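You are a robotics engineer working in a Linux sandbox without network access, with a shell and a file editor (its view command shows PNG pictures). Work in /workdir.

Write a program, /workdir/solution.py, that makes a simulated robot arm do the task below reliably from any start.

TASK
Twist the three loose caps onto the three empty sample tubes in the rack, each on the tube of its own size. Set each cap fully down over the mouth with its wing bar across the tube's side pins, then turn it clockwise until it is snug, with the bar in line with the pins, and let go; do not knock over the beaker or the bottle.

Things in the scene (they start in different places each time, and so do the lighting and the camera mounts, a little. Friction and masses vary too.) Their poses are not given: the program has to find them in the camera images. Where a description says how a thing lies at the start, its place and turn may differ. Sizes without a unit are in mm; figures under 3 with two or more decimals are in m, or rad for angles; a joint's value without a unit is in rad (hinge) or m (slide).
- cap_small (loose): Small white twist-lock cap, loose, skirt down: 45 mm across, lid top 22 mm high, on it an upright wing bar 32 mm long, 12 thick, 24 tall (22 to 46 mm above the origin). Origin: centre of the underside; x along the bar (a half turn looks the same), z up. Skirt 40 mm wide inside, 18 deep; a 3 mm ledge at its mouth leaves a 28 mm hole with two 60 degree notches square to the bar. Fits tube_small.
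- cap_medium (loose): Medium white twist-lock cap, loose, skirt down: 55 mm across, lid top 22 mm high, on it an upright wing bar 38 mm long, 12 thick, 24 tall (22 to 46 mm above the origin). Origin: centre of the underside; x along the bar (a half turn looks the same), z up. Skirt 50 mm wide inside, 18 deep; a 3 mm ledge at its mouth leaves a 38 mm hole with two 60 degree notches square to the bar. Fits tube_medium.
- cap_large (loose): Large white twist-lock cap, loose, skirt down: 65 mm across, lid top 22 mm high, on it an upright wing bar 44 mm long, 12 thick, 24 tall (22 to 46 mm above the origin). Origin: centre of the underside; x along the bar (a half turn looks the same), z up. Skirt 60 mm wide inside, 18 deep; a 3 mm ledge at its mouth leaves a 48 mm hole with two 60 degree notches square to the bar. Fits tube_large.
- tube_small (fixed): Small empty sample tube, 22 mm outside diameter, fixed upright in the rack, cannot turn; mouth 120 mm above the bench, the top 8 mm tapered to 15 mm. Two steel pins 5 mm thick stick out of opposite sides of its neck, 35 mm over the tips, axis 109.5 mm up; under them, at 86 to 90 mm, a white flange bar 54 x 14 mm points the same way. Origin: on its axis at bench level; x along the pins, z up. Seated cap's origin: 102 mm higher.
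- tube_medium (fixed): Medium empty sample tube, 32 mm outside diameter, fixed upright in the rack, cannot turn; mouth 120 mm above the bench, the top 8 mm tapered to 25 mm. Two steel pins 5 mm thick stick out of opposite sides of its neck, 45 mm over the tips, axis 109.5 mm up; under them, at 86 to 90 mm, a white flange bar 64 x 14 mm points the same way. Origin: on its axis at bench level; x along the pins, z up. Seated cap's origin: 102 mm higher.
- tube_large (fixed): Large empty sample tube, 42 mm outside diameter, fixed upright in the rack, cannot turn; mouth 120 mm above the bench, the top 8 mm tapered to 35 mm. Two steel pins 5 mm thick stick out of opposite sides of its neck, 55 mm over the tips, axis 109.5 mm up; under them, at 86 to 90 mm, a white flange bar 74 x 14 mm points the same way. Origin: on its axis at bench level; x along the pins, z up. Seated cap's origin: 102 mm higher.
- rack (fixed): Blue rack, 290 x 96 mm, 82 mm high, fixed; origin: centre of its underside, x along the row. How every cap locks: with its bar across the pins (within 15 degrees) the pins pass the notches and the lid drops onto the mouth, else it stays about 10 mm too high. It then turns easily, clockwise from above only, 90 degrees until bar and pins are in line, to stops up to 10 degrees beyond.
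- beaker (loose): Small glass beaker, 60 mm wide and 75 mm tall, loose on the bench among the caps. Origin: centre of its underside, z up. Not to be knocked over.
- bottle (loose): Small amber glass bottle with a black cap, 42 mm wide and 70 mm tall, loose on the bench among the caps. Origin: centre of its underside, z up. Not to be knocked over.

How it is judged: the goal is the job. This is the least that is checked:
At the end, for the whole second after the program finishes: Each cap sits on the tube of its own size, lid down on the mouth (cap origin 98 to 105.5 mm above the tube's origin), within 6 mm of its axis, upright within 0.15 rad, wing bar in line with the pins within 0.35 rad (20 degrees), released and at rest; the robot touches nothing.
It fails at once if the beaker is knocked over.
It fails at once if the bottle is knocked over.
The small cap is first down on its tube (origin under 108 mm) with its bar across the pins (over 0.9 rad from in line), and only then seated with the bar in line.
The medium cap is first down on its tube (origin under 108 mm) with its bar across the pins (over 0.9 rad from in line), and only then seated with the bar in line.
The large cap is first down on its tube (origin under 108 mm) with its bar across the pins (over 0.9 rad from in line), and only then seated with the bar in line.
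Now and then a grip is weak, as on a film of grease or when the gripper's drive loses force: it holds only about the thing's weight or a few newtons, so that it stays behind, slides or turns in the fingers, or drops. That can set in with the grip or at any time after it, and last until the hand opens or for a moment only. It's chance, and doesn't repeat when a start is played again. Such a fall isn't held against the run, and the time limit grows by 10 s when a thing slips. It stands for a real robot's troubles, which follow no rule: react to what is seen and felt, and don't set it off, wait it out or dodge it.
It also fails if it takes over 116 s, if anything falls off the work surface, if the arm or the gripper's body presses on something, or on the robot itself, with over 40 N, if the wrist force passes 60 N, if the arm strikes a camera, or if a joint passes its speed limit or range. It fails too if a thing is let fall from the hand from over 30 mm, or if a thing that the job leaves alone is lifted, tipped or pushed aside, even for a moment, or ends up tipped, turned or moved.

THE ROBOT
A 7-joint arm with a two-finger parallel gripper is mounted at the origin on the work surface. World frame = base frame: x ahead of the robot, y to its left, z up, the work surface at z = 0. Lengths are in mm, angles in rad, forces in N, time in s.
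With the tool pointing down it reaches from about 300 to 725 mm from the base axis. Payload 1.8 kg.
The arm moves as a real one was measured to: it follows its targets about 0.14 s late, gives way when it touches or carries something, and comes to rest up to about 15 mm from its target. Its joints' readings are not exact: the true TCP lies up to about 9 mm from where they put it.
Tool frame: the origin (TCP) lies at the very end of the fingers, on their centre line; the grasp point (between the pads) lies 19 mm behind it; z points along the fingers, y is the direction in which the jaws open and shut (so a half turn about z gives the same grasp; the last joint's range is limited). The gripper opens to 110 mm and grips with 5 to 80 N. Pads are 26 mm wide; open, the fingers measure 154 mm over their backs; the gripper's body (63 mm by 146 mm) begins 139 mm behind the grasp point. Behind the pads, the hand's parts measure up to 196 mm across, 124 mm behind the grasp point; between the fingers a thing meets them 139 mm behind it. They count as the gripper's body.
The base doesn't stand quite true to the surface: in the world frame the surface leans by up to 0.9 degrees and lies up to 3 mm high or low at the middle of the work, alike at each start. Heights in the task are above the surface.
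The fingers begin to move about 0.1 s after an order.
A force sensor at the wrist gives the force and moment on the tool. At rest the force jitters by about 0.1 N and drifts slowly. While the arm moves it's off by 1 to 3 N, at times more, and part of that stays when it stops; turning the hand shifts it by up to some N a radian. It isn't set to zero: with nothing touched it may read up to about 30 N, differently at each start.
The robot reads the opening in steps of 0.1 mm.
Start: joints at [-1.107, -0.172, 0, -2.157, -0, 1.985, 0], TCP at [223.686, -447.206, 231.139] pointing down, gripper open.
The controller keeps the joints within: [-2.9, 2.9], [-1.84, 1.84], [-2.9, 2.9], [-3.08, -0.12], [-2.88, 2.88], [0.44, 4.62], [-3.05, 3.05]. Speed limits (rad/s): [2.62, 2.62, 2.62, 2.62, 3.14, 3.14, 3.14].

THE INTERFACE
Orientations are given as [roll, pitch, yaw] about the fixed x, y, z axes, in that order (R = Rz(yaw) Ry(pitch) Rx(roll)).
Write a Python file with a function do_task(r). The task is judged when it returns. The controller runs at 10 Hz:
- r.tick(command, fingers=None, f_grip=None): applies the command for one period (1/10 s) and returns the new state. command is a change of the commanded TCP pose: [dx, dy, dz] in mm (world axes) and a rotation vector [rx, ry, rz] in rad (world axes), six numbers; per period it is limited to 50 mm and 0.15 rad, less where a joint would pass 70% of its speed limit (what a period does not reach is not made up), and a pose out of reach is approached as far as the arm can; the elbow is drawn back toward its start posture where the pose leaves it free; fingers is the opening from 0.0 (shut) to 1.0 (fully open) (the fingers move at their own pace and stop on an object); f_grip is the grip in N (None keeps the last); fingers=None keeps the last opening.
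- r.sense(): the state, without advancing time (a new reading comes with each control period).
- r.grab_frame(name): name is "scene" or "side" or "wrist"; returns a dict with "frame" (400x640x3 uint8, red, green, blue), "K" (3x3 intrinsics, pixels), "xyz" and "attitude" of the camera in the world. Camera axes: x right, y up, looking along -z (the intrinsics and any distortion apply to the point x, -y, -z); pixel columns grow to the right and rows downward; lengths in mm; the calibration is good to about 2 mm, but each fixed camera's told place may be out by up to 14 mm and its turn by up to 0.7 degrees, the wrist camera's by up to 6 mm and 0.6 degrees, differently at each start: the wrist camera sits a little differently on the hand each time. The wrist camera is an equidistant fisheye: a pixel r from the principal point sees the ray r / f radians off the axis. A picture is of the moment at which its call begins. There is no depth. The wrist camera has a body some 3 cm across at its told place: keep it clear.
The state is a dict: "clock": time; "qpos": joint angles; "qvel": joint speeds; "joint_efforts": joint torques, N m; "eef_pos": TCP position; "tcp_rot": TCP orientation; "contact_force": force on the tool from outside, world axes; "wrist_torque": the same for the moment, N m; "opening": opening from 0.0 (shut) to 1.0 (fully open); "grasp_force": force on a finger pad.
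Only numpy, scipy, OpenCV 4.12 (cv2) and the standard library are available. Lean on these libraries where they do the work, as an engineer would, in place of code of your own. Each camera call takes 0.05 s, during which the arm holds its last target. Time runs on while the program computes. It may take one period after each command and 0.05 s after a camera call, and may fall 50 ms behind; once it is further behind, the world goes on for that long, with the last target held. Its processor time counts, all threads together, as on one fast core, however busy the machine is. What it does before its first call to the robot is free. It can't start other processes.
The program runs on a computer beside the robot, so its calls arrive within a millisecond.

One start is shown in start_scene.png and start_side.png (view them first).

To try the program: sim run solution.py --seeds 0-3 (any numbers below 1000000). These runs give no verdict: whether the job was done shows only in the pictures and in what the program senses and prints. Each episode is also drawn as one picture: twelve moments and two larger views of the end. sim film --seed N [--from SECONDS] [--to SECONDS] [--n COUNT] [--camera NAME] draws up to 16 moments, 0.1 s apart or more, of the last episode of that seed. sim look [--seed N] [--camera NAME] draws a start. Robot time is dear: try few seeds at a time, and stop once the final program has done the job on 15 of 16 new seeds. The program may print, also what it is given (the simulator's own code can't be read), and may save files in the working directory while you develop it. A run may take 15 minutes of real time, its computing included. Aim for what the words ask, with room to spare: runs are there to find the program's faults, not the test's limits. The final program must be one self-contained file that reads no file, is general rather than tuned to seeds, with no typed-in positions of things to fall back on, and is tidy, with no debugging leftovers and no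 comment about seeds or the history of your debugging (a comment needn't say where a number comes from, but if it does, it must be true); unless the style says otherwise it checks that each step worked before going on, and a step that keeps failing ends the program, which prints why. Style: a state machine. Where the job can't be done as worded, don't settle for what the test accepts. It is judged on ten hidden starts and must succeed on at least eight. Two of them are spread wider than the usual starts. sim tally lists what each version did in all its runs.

View /workdir/start_scene.png

View /workdir/start_side.png

```bash
cd /workdir; ls -la; sim --help; sim run --help; sim look --help; sim film --help; nproc; python3 -c "import cv2,scipy,numpy;print(cv2.__version__,scipy.__version__,numpy.__version__)"
```

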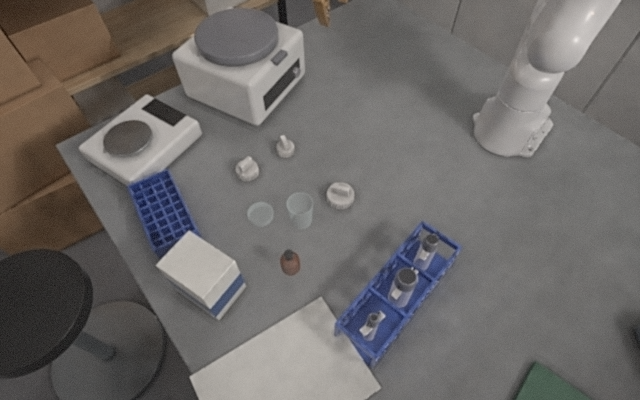

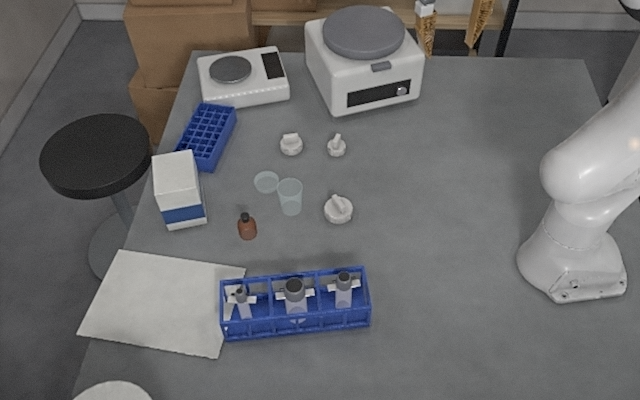

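```text
total 692
drwxr-xr-x  3 agent agent   4096 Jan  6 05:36 .
drwxr-xr-x 23 root  root    4096 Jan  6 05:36 ..
drwxr-xr-x  2 agent agent   4096 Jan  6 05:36 pics
-rw-r--r--  1 agent agent 357979 Jan  1  1970 start_scene.png
-rw-r--r--  1 agent agent 333821 Jan  1  1970 start_side.png
usage: sim [-h] {run,look,film,tally} ...

positional arguments:
  {run,look,film,tally}

options:
  -h, --help            show this help message and exit
usage: sim run [-h] [--seeds SEEDS] [--film] program

positional arguments:
  program

options:
  -h, --help     show this help message and exit
  --seeds SEEDS
  --film
usage: sim look [-h] [--seed SEED] [--camera CAMERA]

options:
  -h, --help       show this help message and exit
  --seed SEED
  --camera CAMERA
usage: sim film [-h] [--seed SEED] [--from START] [--to STOP] [--n N]
                [--camera CAMERA]

options:
  -h, --help       show this help message and exit
  --seed SEED
  --from START
  --to STOP
  --n N
  --camera CAMERA
4
4.12.0 1.16.1 2.3.5
```

```bash
cd /workdir; for s in 1 2 3; do sim look --seed $s; done; sim look --seed 1 --camera wrist; ls pics; sim tally
```

```text
picture: /workdir/pics/look_1.png
picture: /workdir/pics/look_2.png
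picture: /workdir/pics/look_3.png
picture: /workdir/pics/look_4.png
look_1.png
look_2.png
look_3.png
look_4.png
no runs yet
```

View /workdir/pics/look_1.png

View /workdir/pics/look_2.png

View /workdir/pics/look_3.png

View /workdir/pics/look_4.png

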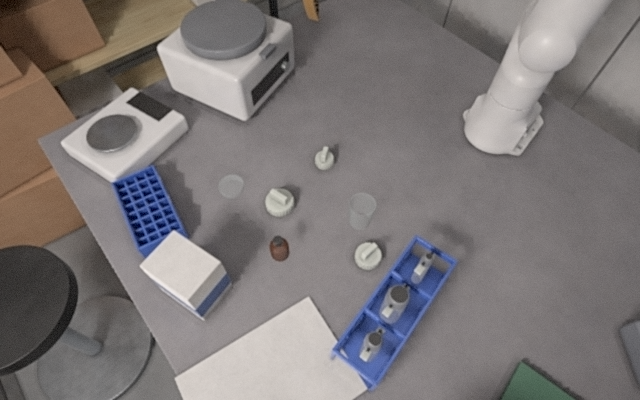

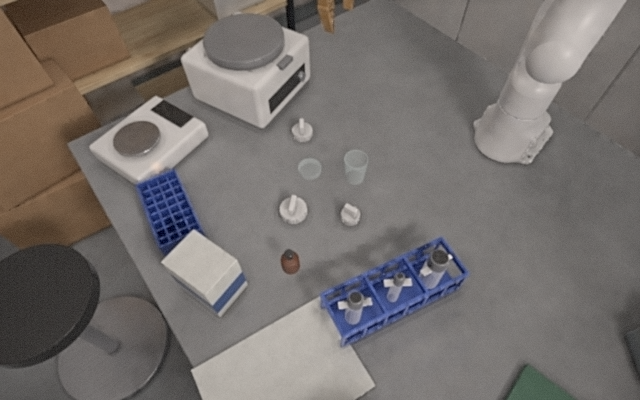

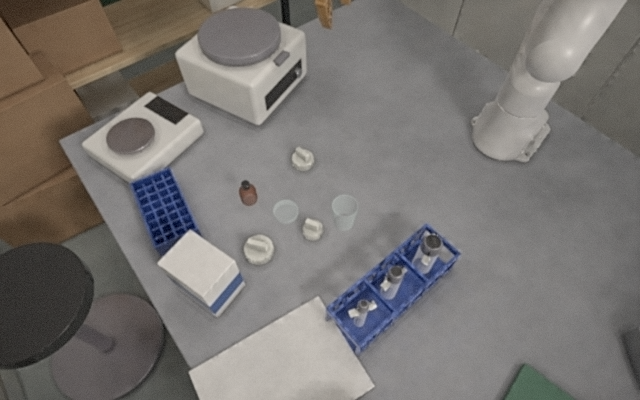

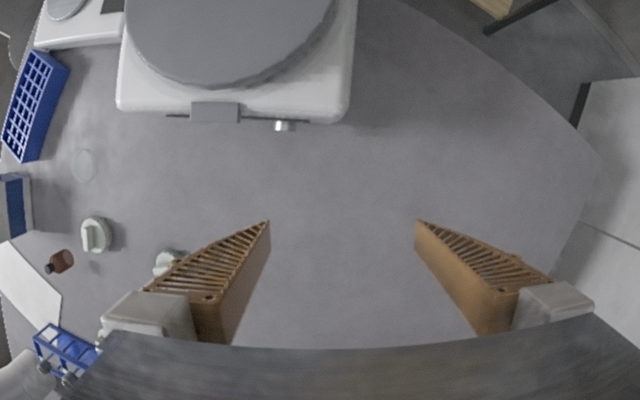

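```bash
cd /workdir; mkdir -p dev data; cat > dev/probe1.py <<'E'
import numpy as np, pickle, cv2
from scipy.spatial.transform import Rotation as Rot
np.set_printoptions(precision=3,suppress=True,linewidth=150)
def do_task(r):
    s=r.sense(); print(s)
    fr=[]; log=[]
    def grab(tag,names):
        for n in names:
            st=r.sense(); f=r.grab_frame(n); f['tag']=tag; f['name']=n; f['state']=st; fr.append(f)
            if tag=='start': print(n,{k:v for k,v in f.items() if k not in('frame','state')})
    grab('start',['scene','side','wrist'])
    P=np.array(s['eef_pos']); R=Rot.from_euler('xyz',s['tcp_rot'])
    def move(p,yaw,n,hold=8,fingers=None):
        nonlocal P,R
        R1=Rot.from_euler('xyz',[np.pi,0,yaw]); dp=np.array(p)-P; dr=(R1*R.inv()).as_rotvec()
        u=np.linspace(0,1,n+1); u=3*u**2-2*u**3
        for d in list(np.diff(u))+[0]*hold:
            st=r.tick(list(dp*d)+list(dr*d),fingers); P=P+dp*d; R=Rot.from_rotvec(dr*d)*R
            log.append((P.copy(),R.as_rotvec(),st))
        print(p,yaw,np.array(st['eef_pos'])-P,(Rot.from_euler('xyz',st['tcp_rot'])*R.inv()).as_rotvec(),np.array(st['contact_force']),np.array(st['qpos']))
    y0=s['tcp_rot'][2]
    move([350,-250,260],y0,15); 
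    move([450,-100,230],0,20); grab('a',['wrist','scene','side'])
    for o in (0.6,0.35,0.11,0.0):
        move([450,-100,230],0,1,hold=7,fingers=o); grab('o%.2f'%o,['wrist'])
    move([450,150,230],0,15,fingers=0.4); grab('b',['wrist','scene','side'])
    move([450,150,180],-1.2,15); grab('c',['wrist','scene','side'])
    pickle.dump((fr,log),open('data/p1.pkl','wb'))
    for f in fr: cv2.imwrite('data/p1_%s_%s.png'%(f['tag'],f['name']),f['frame'][...,::-1])
E
sim run dev/probe1.py --seeds 1
```

```text
seed 1: ran (15.14 s, 0.14 s of it while the program computed)
  peaks (forces smoothed over 0.04 s; joint_speed as a share of its limit): {'wrist_N': 1.13, 'joint_speed': 0.37}
  printed:
    {'clock': 0.0, 'qpos': array([-1.107, -0.172,  0.   , -2.157,  0.   ,  1.985, -0.   ]), 'qvel': array([-0.003, -0.   ,  0.004,  0.003,  0.002,  0.003,  0.001]), 'joint_efforts': array([ -0.11 , -26.86 ,  -0.273,  25.106,   0.723,   2.642,  -0.022]), 'eef_pos': array([ 223.667, -447.147,  231.268]), 'tcp_rot': array([ 3.142, -0.   , -1.107]), 'contact_force': array([ 0.667, -4.399, -1.976]), 'wrist_torque': array([ 0.012, -0.004,  0.   ]), 'grasp_force': 0.0, 'opening': 1.0004343891402716}
    scene {'K': array([[402.576,   0.   , 318.64 ],
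           [  0.   , 402.576, 207.31 ],
           [  0.   ,   0.   ,   1.   ]]), 'xyz': array([823.505, 264.106, 812.043]), 'attitude': array([ 0.535, -0.007,  2.458]), 'tag': 'start', 'name': 'scene'}
    side {'K': array([[537.89 ,   0.   , 321.057],
           [  0.   , 537.89 , 207.956],
           [  0.   ,   0.   ,   1.   ]]), 'xyz': array([427.369, 660.029, 982.54 ]), 'attitude': array([ 0.686,  0.013, -3.034]), 'tag': 'start', 'name': 'side'}
    wrist {'K': array([[309.707,   0.   , 323.916],
           [  0.   , 309.707, 202.678],
           [  0.   ,   0.   ,   1.   ]]), 'xyz': array([ 271.881, -502.188,  452.075]), 'attitude': array([-0.216, -0.   , -2.678]), 'tag': 'start', 'name': 'wrist'}
    [350, -250, 260] -1.1069788043464992 [ 4.863 -3.639 -2.63 ] [0.006 0.002 0.014] [ 0.629 -4.462 -1.922] [-0.821 -0.383  0.175 -2.289  0.072  1.906  0.41 ]
    [450, -100, 230] 0 [-5.766  4.257 -2.346] [ 0.01   0.    -0.015] [ 0.827 -3.581 -2.072] [-0.352 -0.309  0.123 -2.301  0.051  1.992 -0.241]
    [450, -100, 230] 0 [-5.869  4.242 -2.408] [ 0.011  0.    -0.009] [ 0.825 -3.407 -1.73 ] [-0.322 -0.308  0.094 -2.301  0.043  1.992 -0.241]
    [450, -100, 230] 0 [-5.94   4.224 -2.442] [ 0.012  0.    -0.004] [ 1.053 -3.695 -2.054] [-0.3   -0.307  0.074 -2.301  0.037  1.992 -0.241]
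    [450, -100, 230] 0 [-5.982  4.211 -2.462] [ 0.013  0.    -0.001] [ 0.915 -3.646 -1.876] [-0.284 -0.307  0.058 -2.301  0.033  1.992 -0.241]
    [450, -100, 230] 0 [-6.011  4.199 -2.479] [0.013 0.    0.001] [ 1.025 -3.651 -1.725] [-0.272 -0.306  0.047 -2.301  0.03   1.992 -0.241]
    [450, 150, 230] 0 [-5.19  -3.571 -2.421] [0.001 0.003 0.012] [ 0.93  -3.674 -1.775] [ 0.079 -0.27   0.22  -2.259  0.066  1.992  0.252]
    [450, 150, 180] -1.2 [-1.521  1.344  1.806] [0.013 0.01  0.009] [ 0.763 -4.354 -1.81 ] [ 0.134 -0.209  0.175 -2.322  0.06   2.109  1.464]
seed 1 drawn, picture: /workdir/pics/film_1_1.png
1 run
```

```bash
cd /workdir; cat > dev/mont.py <<'E'
import sys,cv2,numpy as np
out=sys.argv[1]; c=int(sys.argv[2]); ims=[cv2.imread(p) for p in sys.argv[3:]]
while len(ims)%c: ims.append(ims[0]*0)
cv2.imwrite(out,np.vstack([np.hstack(ims[i:i+c]) for i in range(0,len(ims),c)]))
E
python3 dev/mont.py pics/m.png 2 data/p1_a_wrist.png data/p1_o0.35_wrist.png data/p1_o0.11_wrist.png data/p1_b_wrist.png data/p1_c_wrist.png data/p1_c_side.png
cat > dev/a1.py <<'E'
import pickle,numpy as np
from scipy.spatial.transform import Rotation as Rot
np.set_printoptions(precision=3,suppress=True,linewidth=170)
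fr,log=pickle.load(open('data/p1.pkl','rb'))
for f in fr:
    if f['name']=='wrist':
        s=f['state'];R=Rot.from_euler('xyz',s['tcp_rot']);C=Rot.from_euler('xyz',f['attitude'])
        print(f['tag'],R.inv().apply(f['xyz']-s['eef_pos']),(R.inv()*C).as_euler('xyz'),s['opening'],s['clock'])
for P,rv,s in log[:110]: print('%.2f'%s['clock'],P,s['eef_pos']-P,s['contact_force'],s['wrist_torque'],'%.3f'%s['opening'])
E
python3 dev/a1.py
```

View /workdir/pics/m.png

```text
start [  70.881  -18.491 -220.778] [2.925 0.    1.571] 1.0004343891402716 0.1
a [  70.881  -18.497 -220.776] [2.925 0.    1.571] 1.0004343891402716 5.25
o0.60 [  70.879  -18.488 -220.776] [2.925 0.    1.571] 0.6004705882352941 6.2
o0.35 [  70.881  -18.496 -220.781] [2.925 0.    1.571] 0.3495746606334842 7.05
o0.11 [  70.881  -18.499 -220.777] [2.925 0.    1.571] 0.1102262443438914 7.9
o0.00 [  70.882  -18.501 -220.774] [2.925 0.    1.571] 0.004199095022624434 8.75
b [  70.878  -18.498 -220.773] [2.925 0.    1.571] 0.39996380090497735 11.1
c [  70.88   -18.499 -220.776] [2.925 0.    1.571] 0.39996380090497735 13.55
0.25 [ 225.277 -444.635  231.634] [-1.587 -2.503 -0.364] [ 0.589 -4.429 -2.364] [-0.001  0.02  -0.005] 1.000
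0.35 [ 229.806 -437.567  232.664] [-5.405 -9.168 -1.439] [ 0.011 -4.528 -1.461] [-0.029  0.049  0.004] 1.000
0.45 [ 236.806 -426.643  234.256] [ -9.387 -18.03   -3.545] [-0.589 -4.888 -1.626] [-0.079  0.087 -0.002] 1.000
0.55 [ 245.827 -412.566  236.308] [-12.068 -26.519  -6.496] [ 0.414 -4.04  -1.315] [-0.107  0.062 -0.007] 1.000
0.65 [ 256.42  -396.035  238.717] [-13.411 -32.596  -8.854] [ 0.268 -5.201 -3.557] [-0.12   0.043 -0.002] 1.000
0.75 [ 268.137 -377.751  241.382] [-13.327 -35.866  -9.75 ] [ 0.955 -4.389 -4.527] [-0.084  0.007  0.   ] 1.000
0.85 [ 280.526 -358.416  244.2  ] [-12.539 -36.9    -9.325] [-0.245 -5.369 -2.814] [-0.05  -0.024 -0.002] 1.000
0.95 [ 293.141 -338.731  247.068] [-11.742 -36.468  -8.219] [ 1.006 -4.598 -2.16 ] [-0.021 -0.029  0.004] 1.000
1.05 [ 305.531 -319.396  249.886] [-11.046 -35.028  -7.077] [-0.611 -4.708 -0.509] [ 0.012 -0.039 -0.006] 1.000
1.15 [ 317.247 -301.112  252.551] [-10.252 -32.817  -6.2  ] [-0.813 -5.109 -3.634] [ 0.032 -0.038 -0.002] 1.000
1.25 [ 327.84  -284.581  254.96 ] [ -9.137 -29.921  -5.593] [ 0.867 -4.021 -1.737] [ 0.045 -0.05  -0.005] 1.000
1.35 [ 336.861 -270.503  257.012] [ -7.532 -26.352  -5.114] [ 0.772 -4.045 -1.328] [ 0.069 -0.053 -0.004] 1.000
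1.45 [ 343.861 -259.58   258.604] [ -5.376 -22.099  -4.626] [ 2.412 -2.927 -2.54 ] [ 0.092 -0.078 -0.005] 1.000
1.55 [ 348.39  -252.512  259.634] [ -2.621 -17.149  -4.004] [ 1.024 -3.203 -1.732] [ 0.12  -0.075  0.   ] 1.000
1.65 [ 350. -250.  260.] [  0.74  -11.492  -3.226] [ 0.569 -2.465 -2.092] [ 0.133 -0.093 -0.007] 1.000
1.75 [ 350. -250.  260.] [ 3.364 -7.319 -2.699] [ 0.69  -3.665 -2.014] [ 0.109 -0.069 -0.009] 1.000
1.85 [ 350. -250.  260.] [ 4.225 -5.964 -2.753] [ 0.962 -4.011 -1.434] [ 0.059 -0.066 -0.008] 1.000
1.95 [ 350. -250.  260.] [ 4.025 -5.806 -2.909] [ 0.998 -4.182 -2.135] [ 0.03  -0.029 -0.007] 1.000
2.05 [ 350. -250.  260.] [ 3.718 -5.871 -2.941] [ 0.633 -4.21  -1.756] [ 0.012 -0.01  -0.007] 1.000
2.15 [ 350. -250.  260.] [ 3.715 -5.668 -2.87 ] [ 0.558 -4.197 -2.172] [ 0.007 -0.012  0.001] 1.000
2.25 [ 350. -250.  260.] [ 4.01  -5.109 -2.777] [ 0.992 -4.397 -2.239] [ 0.013 -0.015 -0.002] 1.000
2.35 [ 350. -250.  260.] [ 4.443 -4.375 -2.694] [ 0.683 -4.267 -1.91 ] [ 0.007 -0.015 -0.003] 1.000
2.45 [ 350. -250.  260.] [ 4.863 -3.639 -2.63 ] [ 0.629 -4.462 -1.922] [-0.002 -0.006 -0.009] 1.000
2.55 [ 350.725 -248.912  259.783] [ 4.546 -3.996 -2.367] [ 0.485 -4.313 -2.235] [-0.005 -0.003 -0.014] 1.000
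2.65 [ 352.8  -245.8   259.16] [ 3.198 -5.783 -1.813] [ 0.528 -4.435 -1.588] [-0.048  0.022 -0.002] 1.000
2.75 [ 356.075 -240.887  258.178] [ 1.641 -7.639 -1.139] [ 0.341 -5.146 -1.012] [-0.062  0.031  0.004] 1.000
2.85 [ 360.4  -234.4   256.88] [ 0.263 -8.778 -0.481] [ 0.977 -4.882 -1.814] [-0.054  0.02  -0.003] 1.000
2.95 [ 365.625 -226.562  255.313] [-1.198 -9.433  0.147] [-0.694 -5.109 -1.748] [-0.046  0.013 -0.008] 1.000
3.05 [ 371.6  -217.6   253.52] [-2.948 -9.86   0.775] [ 0.366 -5.956 -2.909] [-0.046  0.001 -0.013] 1.000
3.15 [ 378.175 -207.737  251.548] [ -4.694 -10.276   1.482] [ 1.013 -4.439 -1.157] [-0.036  0.019 -0.01 ] 1.000
3.25 [ 385.2  -197.2   249.44] [ -6.047 -10.87    2.235] [ 1.285 -3.31  -3.127] [-0.031  0.001 -0.008] 1.000
3.35 [ 392.525 -186.212  247.243] [ -7.328 -11.269   3.01 ] [-0.602 -5.578 -2.596] [-0.025  0.012 -0.013] 1.000
3.45 [ 400. -175.  245.] [ -8.647 -11.342   3.874] [ 0.68  -3.989 -1.011] [-0.015  0.021 -0.026] 1.000
3.55 [ 407.475 -163.787  242.758] [ -9.919 -11.096   4.823] [ 0.137 -3.705 -2.966] [-0.001  0.043 -0.025] 1.000
3.65 [ 414.8  -152.8   240.56] [-10.738 -10.615   5.526] [ 0.992 -3.904 -3.864] [ 0.01   0.052 -0.038] 1.000
3.75 [ 421.825 -142.262  238.452] [-11.047  -9.943   5.509] [ 2.993 -3.667 -1.901] [ 0.02   0.04  -0.027] 1.000
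3.85 [ 428.4  -132.4   236.48] [-11.225  -8.926   4.56 ] [ 1.573 -3.178 -3.067] [ 0.01   0.04  -0.042] 1.000
3.95 [ 434.375 -123.437  234.688] [-11.376  -7.64    3.059] [-0.806 -4.331 -4.835] [ 0.019  0.048 -0.045] 1.000
4.05 [ 439.6  -115.6   233.12] [-11.488  -6.13    1.355] [ 1.288 -2.559 -1.676] [ 0.005  0.049 -0.044] 1.000
4.15 [ 443.925 -109.112  231.822] [-11.457  -4.308  -0.282] [ 1.496 -4.123 -1.597] [ 0.017  0.062 -0.051] 1.000
4.25 [ 447.2  -104.2   230.84] [-10.929  -2.168  -1.378] [ 1.078 -4.581 -2.56 ] [ 0.023  0.062 -0.048] 1.000
4.35 [ 449.275 -101.087  230.218] [-9.662  0.264 -1.968] [ 1.603 -3.723 -1.351] [ 0.03   0.06  -0.051] 1.000
4.45 [ 450. -100.  230.] [-7.803  3.025 -2.413] [ 0.855 -3.499 -1.496] [ 0.035  0.051 -0.045] 1.000
4.55 [ 450. -100.  230.] [-6.283  5.045 -2.766] [ 1.8   -3.306 -1.681] [ 0.034  0.052 -0.057] 1.000
4.65 [ 450. -100.  230.] [-5.711  5.433 -2.847] [ 1.253 -3.929 -1.774] [ 0.015  0.052 -0.056] 1.000
4.75 [ 450. -100.  230.] [-5.641  4.951 -2.759] [ 1.121 -3.419 -1.821] [-0.006  0.066 -0.051] 1.000
4.85 [ 450. -100.  230.] [-5.74   4.394 -2.636] [ 1.194 -3.546 -1.876] [-0.009  0.074 -0.053] 1.000
4.95 [ 450. -100.  230.] [-5.791  4.126 -2.529] [ 0.909 -3.927 -1.88 ] [-0.016  0.077 -0.064] 1.000
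5.05 [ 450. -100.  230.] [-5.787  4.114 -2.438] [ 0.8   -3.692 -1.844] [-0.013  0.069 -0.057] 1.000
5.15 [ 450. -100.  230.] [-5.771  4.189 -2.374] [ 0.997 -3.661 -1.655] [-0.01   0.07  -0.049] 1.000
5.25 [ 450. -100.  230.] [-5.766  4.257 -2.346] [ 0.827 -3.581 -2.072] [-0.007  0.073 -0.056] 1.000
5.50 [ 450. -100.  230.] [-5.781  4.316 -2.393] [ 1.028 -3.748 -1.863] [-0.013  0.061 -0.053] 1.000
5.60 [ 450. -100.  230.] [-5.807  4.279 -2.413] [ 0.868 -3.494 -1.882] [-0.01   0.069 -0.058] 0.765
5.70 [ 450. -100.  230.] [-5.814  4.258 -2.406] [ 0.961 -3.622 -1.954] [-0.009  0.08  -0.046] 0.620
5.80 [ 450. -100.  230.] [-5.828  4.245 -2.399] [ 0.969 -3.584 -1.75 ] [-0.01   0.072 -0.047] 0.603
5.90 [ 450. -100.  230.] [-5.842  4.244 -2.399] [ 0.901 -3.532 -1.786] [-0.004  0.068 -0.053] 0.600
6.00 [ 450. -100.  230.] [-5.849  4.241 -2.398] [ 0.521 -3.844 -1.767] [-0.006  0.071 -0.052] 0.600
6.10 [ 450. -100.  230.] [-5.86   4.238 -2.404] [ 0.771 -3.512 -1.672] [-0.013  0.07  -0.056] 0.600
6.20 [ 450. -100.  230.] [-5.869  4.242 -2.408] [ 0.825 -3.407 -1.73 ] [-0.017  0.072 -0.049] 0.600
6.35 [ 450. -100.  230.] [-5.879  4.254 -2.418] [ 0.786 -3.73  -2.078] [-0.019  0.072 -0.053] 0.600
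6.45 [ 450. -100.  230.] [-5.888  4.245 -2.423] [ 0.807 -3.654 -1.937] [-0.018  0.082 -0.046] 0.410
6.55 [ 450. -100.  230.] [-5.904  4.245 -2.433] [ 0.9   -3.476 -1.879] [-0.009  0.072 -0.052] 0.357
6.65 [ 450. -100.  230.] [-5.906  4.241 -2.427] [ 0.788 -3.522 -1.9  ] [-0.009  0.079 -0.051] 0.351
6.75 [ 450. -100.  230.] [-5.911  4.233 -2.423] [ 0.954 -3.453 -1.888] [-0.006  0.075 -0.053] 0.351
6.85 [ 450. -100.  230.] [-5.921  4.229 -2.43 ] [ 0.894 -3.496 -1.878] [-0.019  0.074 -0.052] 0.350
6.95 [ 450. -100.  230.] [-5.93   4.219 -2.436] [ 0.864 -3.411 -2.002] [-0.01   0.067 -0.052] 0.350
7.05 [ 450. -100.  230.] [-5.94   4.224 -2.442] [ 1.053 -3.695 -2.054] [-0.014  0.074 -0.042] 0.350
7.20 [ 450. -100.  230.] [-5.943  4.232 -2.447] [ 0.816 -3.679 -1.931] [-0.015  0.078 -0.06 ] 0.350
7.30 [ 450. -100.  230.] [-5.949  4.228 -2.452] [ 0.818 -3.689 -2.119] [-0.019  0.072 -0.05 ] 0.166
7.40 [ 450. -100.  230.] [-5.953  4.22  -2.454] [ 1.056 -3.638 -1.946] [-0.022  0.066 -0.054] 0.117
7.50 [ 450. -100.  230.] [-5.957  4.219 -2.449] [ 0.854 -3.503 -1.758] [-0.017  0.069 -0.052] 0.111
7.60 [ 450. -100.  230.] [-5.968  4.216 -2.454] [ 0.946 -3.522 -1.829] [-0.017  0.076 -0.049] 0.110
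7.70 [ 450. -100.  230.] [-5.968  4.211 -2.456] [ 0.984 -3.731 -1.875] [-0.014  0.067 -0.056] 0.110
7.80 [ 450. -100.  230.] [-5.977  4.214 -2.461] [ 0.763 -3.628 -1.515] [-0.02   0.075 -0.059] 0.110
7.90 [ 450. -100.  230.] [-5.982  4.211 -2.462] [ 0.915 -3.646 -1.876] [-0.024  0.077 -0.049] 0.110
8.05 [ 450. -100.  230.] [-5.981  4.218 -2.462] [ 0.885 -3.412 -1.853] [-0.019  0.078 -0.055] 0.110
8.15 [ 450. -100.  230.] [-5.99   4.219 -2.474] [ 0.933 -3.614 -1.751] [-0.016  0.073 -0.056] 0.017
8.25 [ 450. -100.  230.] [-5.991  4.212 -2.471] [ 0.909 -3.725 -1.88 ] [-0.018  0.07  -0.055] 0.004
8.35 [ 450. -100.  230.] [-5.998  4.203 -2.474] [ 0.953 -3.663 -1.827] [-0.018  0.067 -0.05 ] 0.004
8.45 [ 450. -100.  230.] [-6.002  4.212 -2.478] [ 1.066 -3.498 -1.917] [-0.019  0.071 -0.051] 0.004
8.55 [ 450. -100.  230.] [-6.007  4.209 -2.484] [ 1.003 -3.476 -1.681] [-0.017  0.084 -0.054] 0.004
8.65 [ 450. -100.  230.] [-6.005  4.204 -2.478] [ 0.906 -3.571 -1.94 ] [-0.016  0.076 -0.058] 0.004
8.75 [ 450. -100.  230.] [-6.011  4.199 -2.479] [ 1.025 -3.651 -1.725] [-0.015  0.065 -0.05 ] 0.004
8.90 [450.    -96.815 230.   ] [-5.972  1.221 -2.482] [ 0.761 -3.922 -1.925] [-0.047  0.079 -0.051] 0.004
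9.00 [450.    -87.852 230.   ] [-5.655 -6.264 -2.482] [ 0.736 -4.479 -2.2  ] [-0.095  0.095 -0.059] 0.239
9.10 [450. -74. 230.] [ -4.71  -15.547  -2.487] [ 0.614 -5.179 -2.112] [-0.142  0.105 -0.05 ] 0.380
9.20 [450.    -56.148 230.   ] [ -2.959 -24.103  -2.55 ] [ 1.539 -4.507 -1.116] [-0.143  0.087 -0.053] 0.398
9.30 [450.    -35.185 230.   ] [ -0.628 -30.551  -2.705] [ 1.769 -3.886 -1.785] [-0.109  0.072 -0.048] 0.400
9.40 [450. -12. 230.] [  1.653 -34.929  -2.987] [ 0.524 -3.827 -2.962] [-0.058  0.057 -0.057] 0.400
9.50 [450.     12.519 230.   ] [  3.35  -37.078  -3.392] [ 0.731 -4.03  -3.184] [-0.027  0.029 -0.054] 0.400
9.60 [450.     37.481 230.   ] [  3.952 -37.163  -3.919] [ 0.475 -2.726 -1.115] [ 0.021  0.032 -0.05 ] 0.400
9.70 [450.  62. 230.] [  3.155 -36.293  -4.558] [ 2.083 -4.162 -1.116] [ 0.052  0.03  -0.059] 0.400
9.80 [450.     85.185 230.   ] [  1.018 -34.857  -5.249] [ 1.557 -4.509  0.369] [ 0.073  0.039 -0.051] 0.400
9.90 [450.    106.148 230.   ] [ -1.645 -32.893  -5.35 ] [ 0.868 -3.964 -2.446] [ 0.098  0.065 -0.058] 0.400
10.00 [450. 124. 230.] [ -3.903 -30.127  -4.273] [ 1.844 -2.539 -2.255] [ 0.115  0.093 -0.056] 0.400
10.10 [450.    137.852 230.   ] [ -5.34  -26.186  -2.698] [ 2.381 -3.026 -1.975] [ 0.139  0.112 -0.057] 0.400
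10.20 [450.    146.815 230.   ] [ -5.97  -20.68   -1.634] [ 0.906 -2.582 -0.401] [ 0.166  0.107 -0.053] 0.400
10.30 [450. 150. 230.] [ -6.053 -13.353  -1.406] [ 2.287 -3.716 -1.626] [ 0.184  0.101 -0.049] 0.400
10.40 [450. 150. 230.] [-5.759 -7.469 -1.859] [ 1.28  -2.975 -2.151] [ 0.157  0.088 -0.055] 0.400
10.50 [450. 150. 230.] [-5.325 -5.363 -2.54 ] [ 1.288 -3.285 -2.01 ] [ 0.102  0.073 -0.044] 0.400
10.60 [450. 150. 230.] [-4.926 -5.294 -2.983] [ 1.517 -3.626 -2.099] [ 0.059  0.072 -0.049] 0.400
10.70 [450. 150. 230.] [-4.677 -5.656 -3.078] [ 1.027 -3.81  -1.785] [ 0.039  0.07  -0.053] 0.400
10.80 [450. 150. 230.] [-4.649 -5.608 -2.944] [ 0.785 -3.569 -2.045] [ 0.027  0.073 -0.052] 0.400
10.90 [450. 150. 230.] [-4.768 -5.073 -2.717] [ 1.18  -3.558 -1.634] [ 0.025  0.069 -0.052] 0.400
11.00 [450. 150. 230.] [-4.972 -4.316 -2.531] [ 1.006 -4.066 -1.936] [ 0.037  0.067 -0.051] 0.400
11.10 [450. 150. 230.] [-5.19  -3.571 -2.421] [ 0.93  -3.674 -1.775] [ 0.031  0.074 -0.05 ] 0.400
11.35 [450.    150.    229.363] [-5.496 -2.709 -1.873] [ 1.26  -3.42  -2.139] [ 0.011  0.062 -0.055] 0.400
11.45 [450.   150.   227.57] [-5.549 -2.526 -0.307] [ 1.098 -4.105 -2.165] [ 0.013  0.073 -0.055] 0.400
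11.55 [450.  150.  224.8] [-5.248 -2.137  1.85 ] [ 0.783 -4.192 -1.173] [ 0.006  0.071 -0.055] 0.400
11.65 [450.   150.   221.23] [-4.528 -1.544  4.128] [ 0.624 -4.58  -1.706] [ 0.005  0.063 -0.058] 0.400
```

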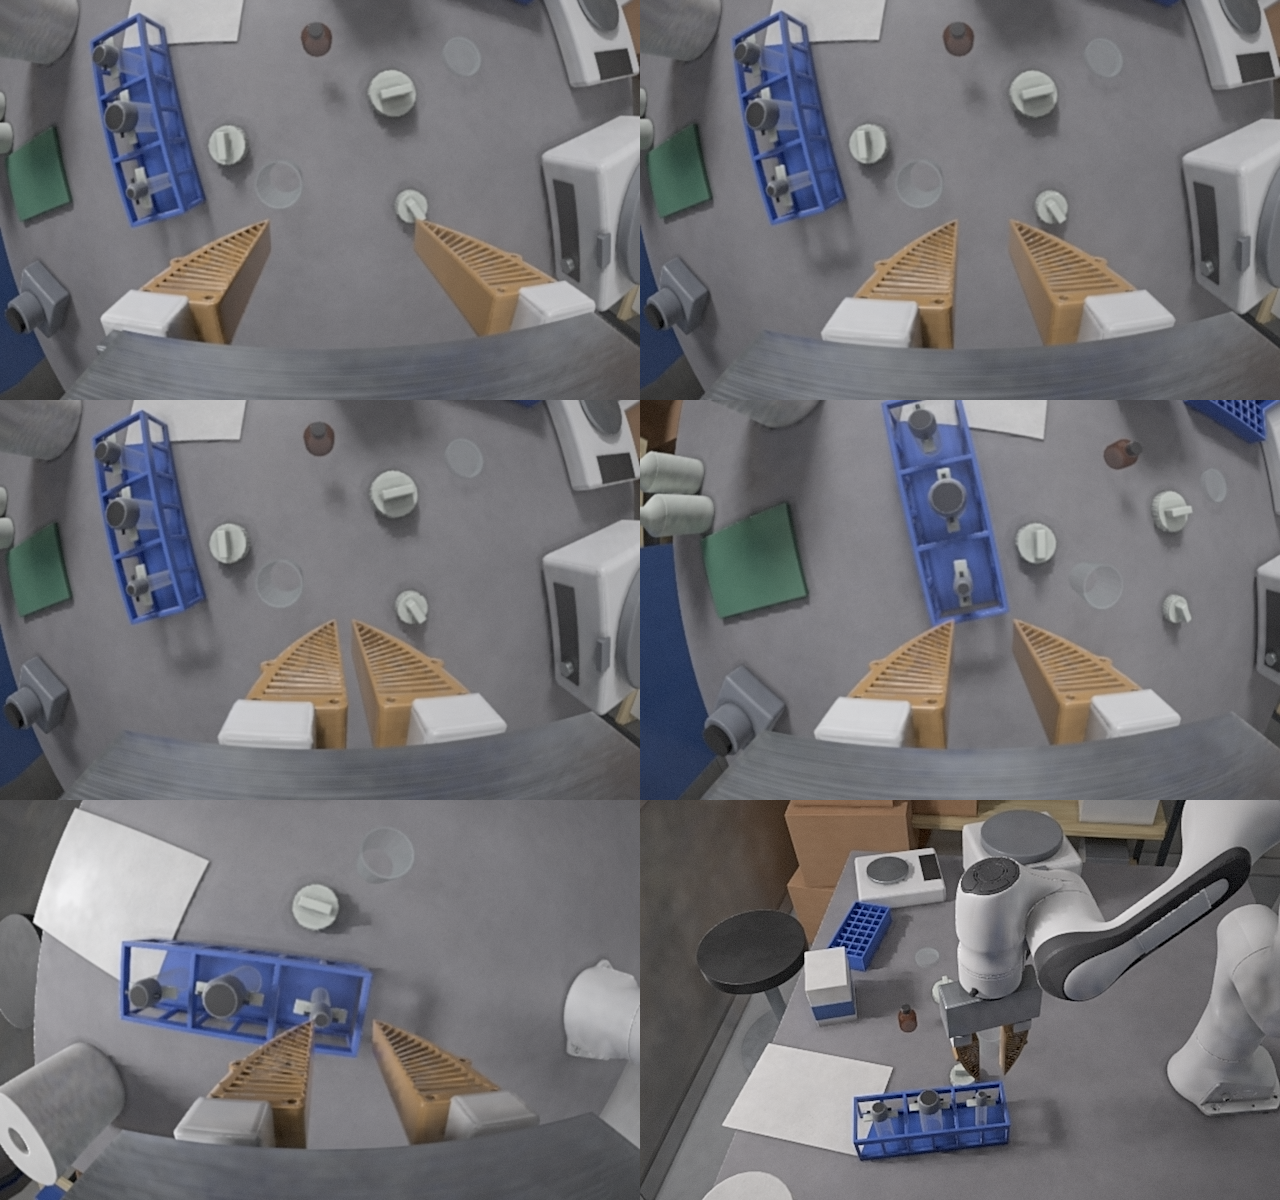

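```bash
cd /workdir; cat > dev/z.py <<'E'
import cv2,numpy as np
def crop(p,x,y,w,h,k=4): return cv2.resize(cv2.imread(p)[y:y+h,x:x+w],None,fx=k,fy=k,interpolation=cv2.INTER_CUBIC)
a=crop('data/p1_c_wrist.png',100,70,320,200)
b=np.hstack([crop('data/p1_b_wrist.png',240,0,160,250),crop('data/p1_o0.11_wrist.png',290,40,160,250)])
cv2.imwrite('pics/m.png',np.vstack([a,b]))
E
python3 dev/z.py
```

View /workdir/pics/m.png

View /workdir/pics/film_1_1.png

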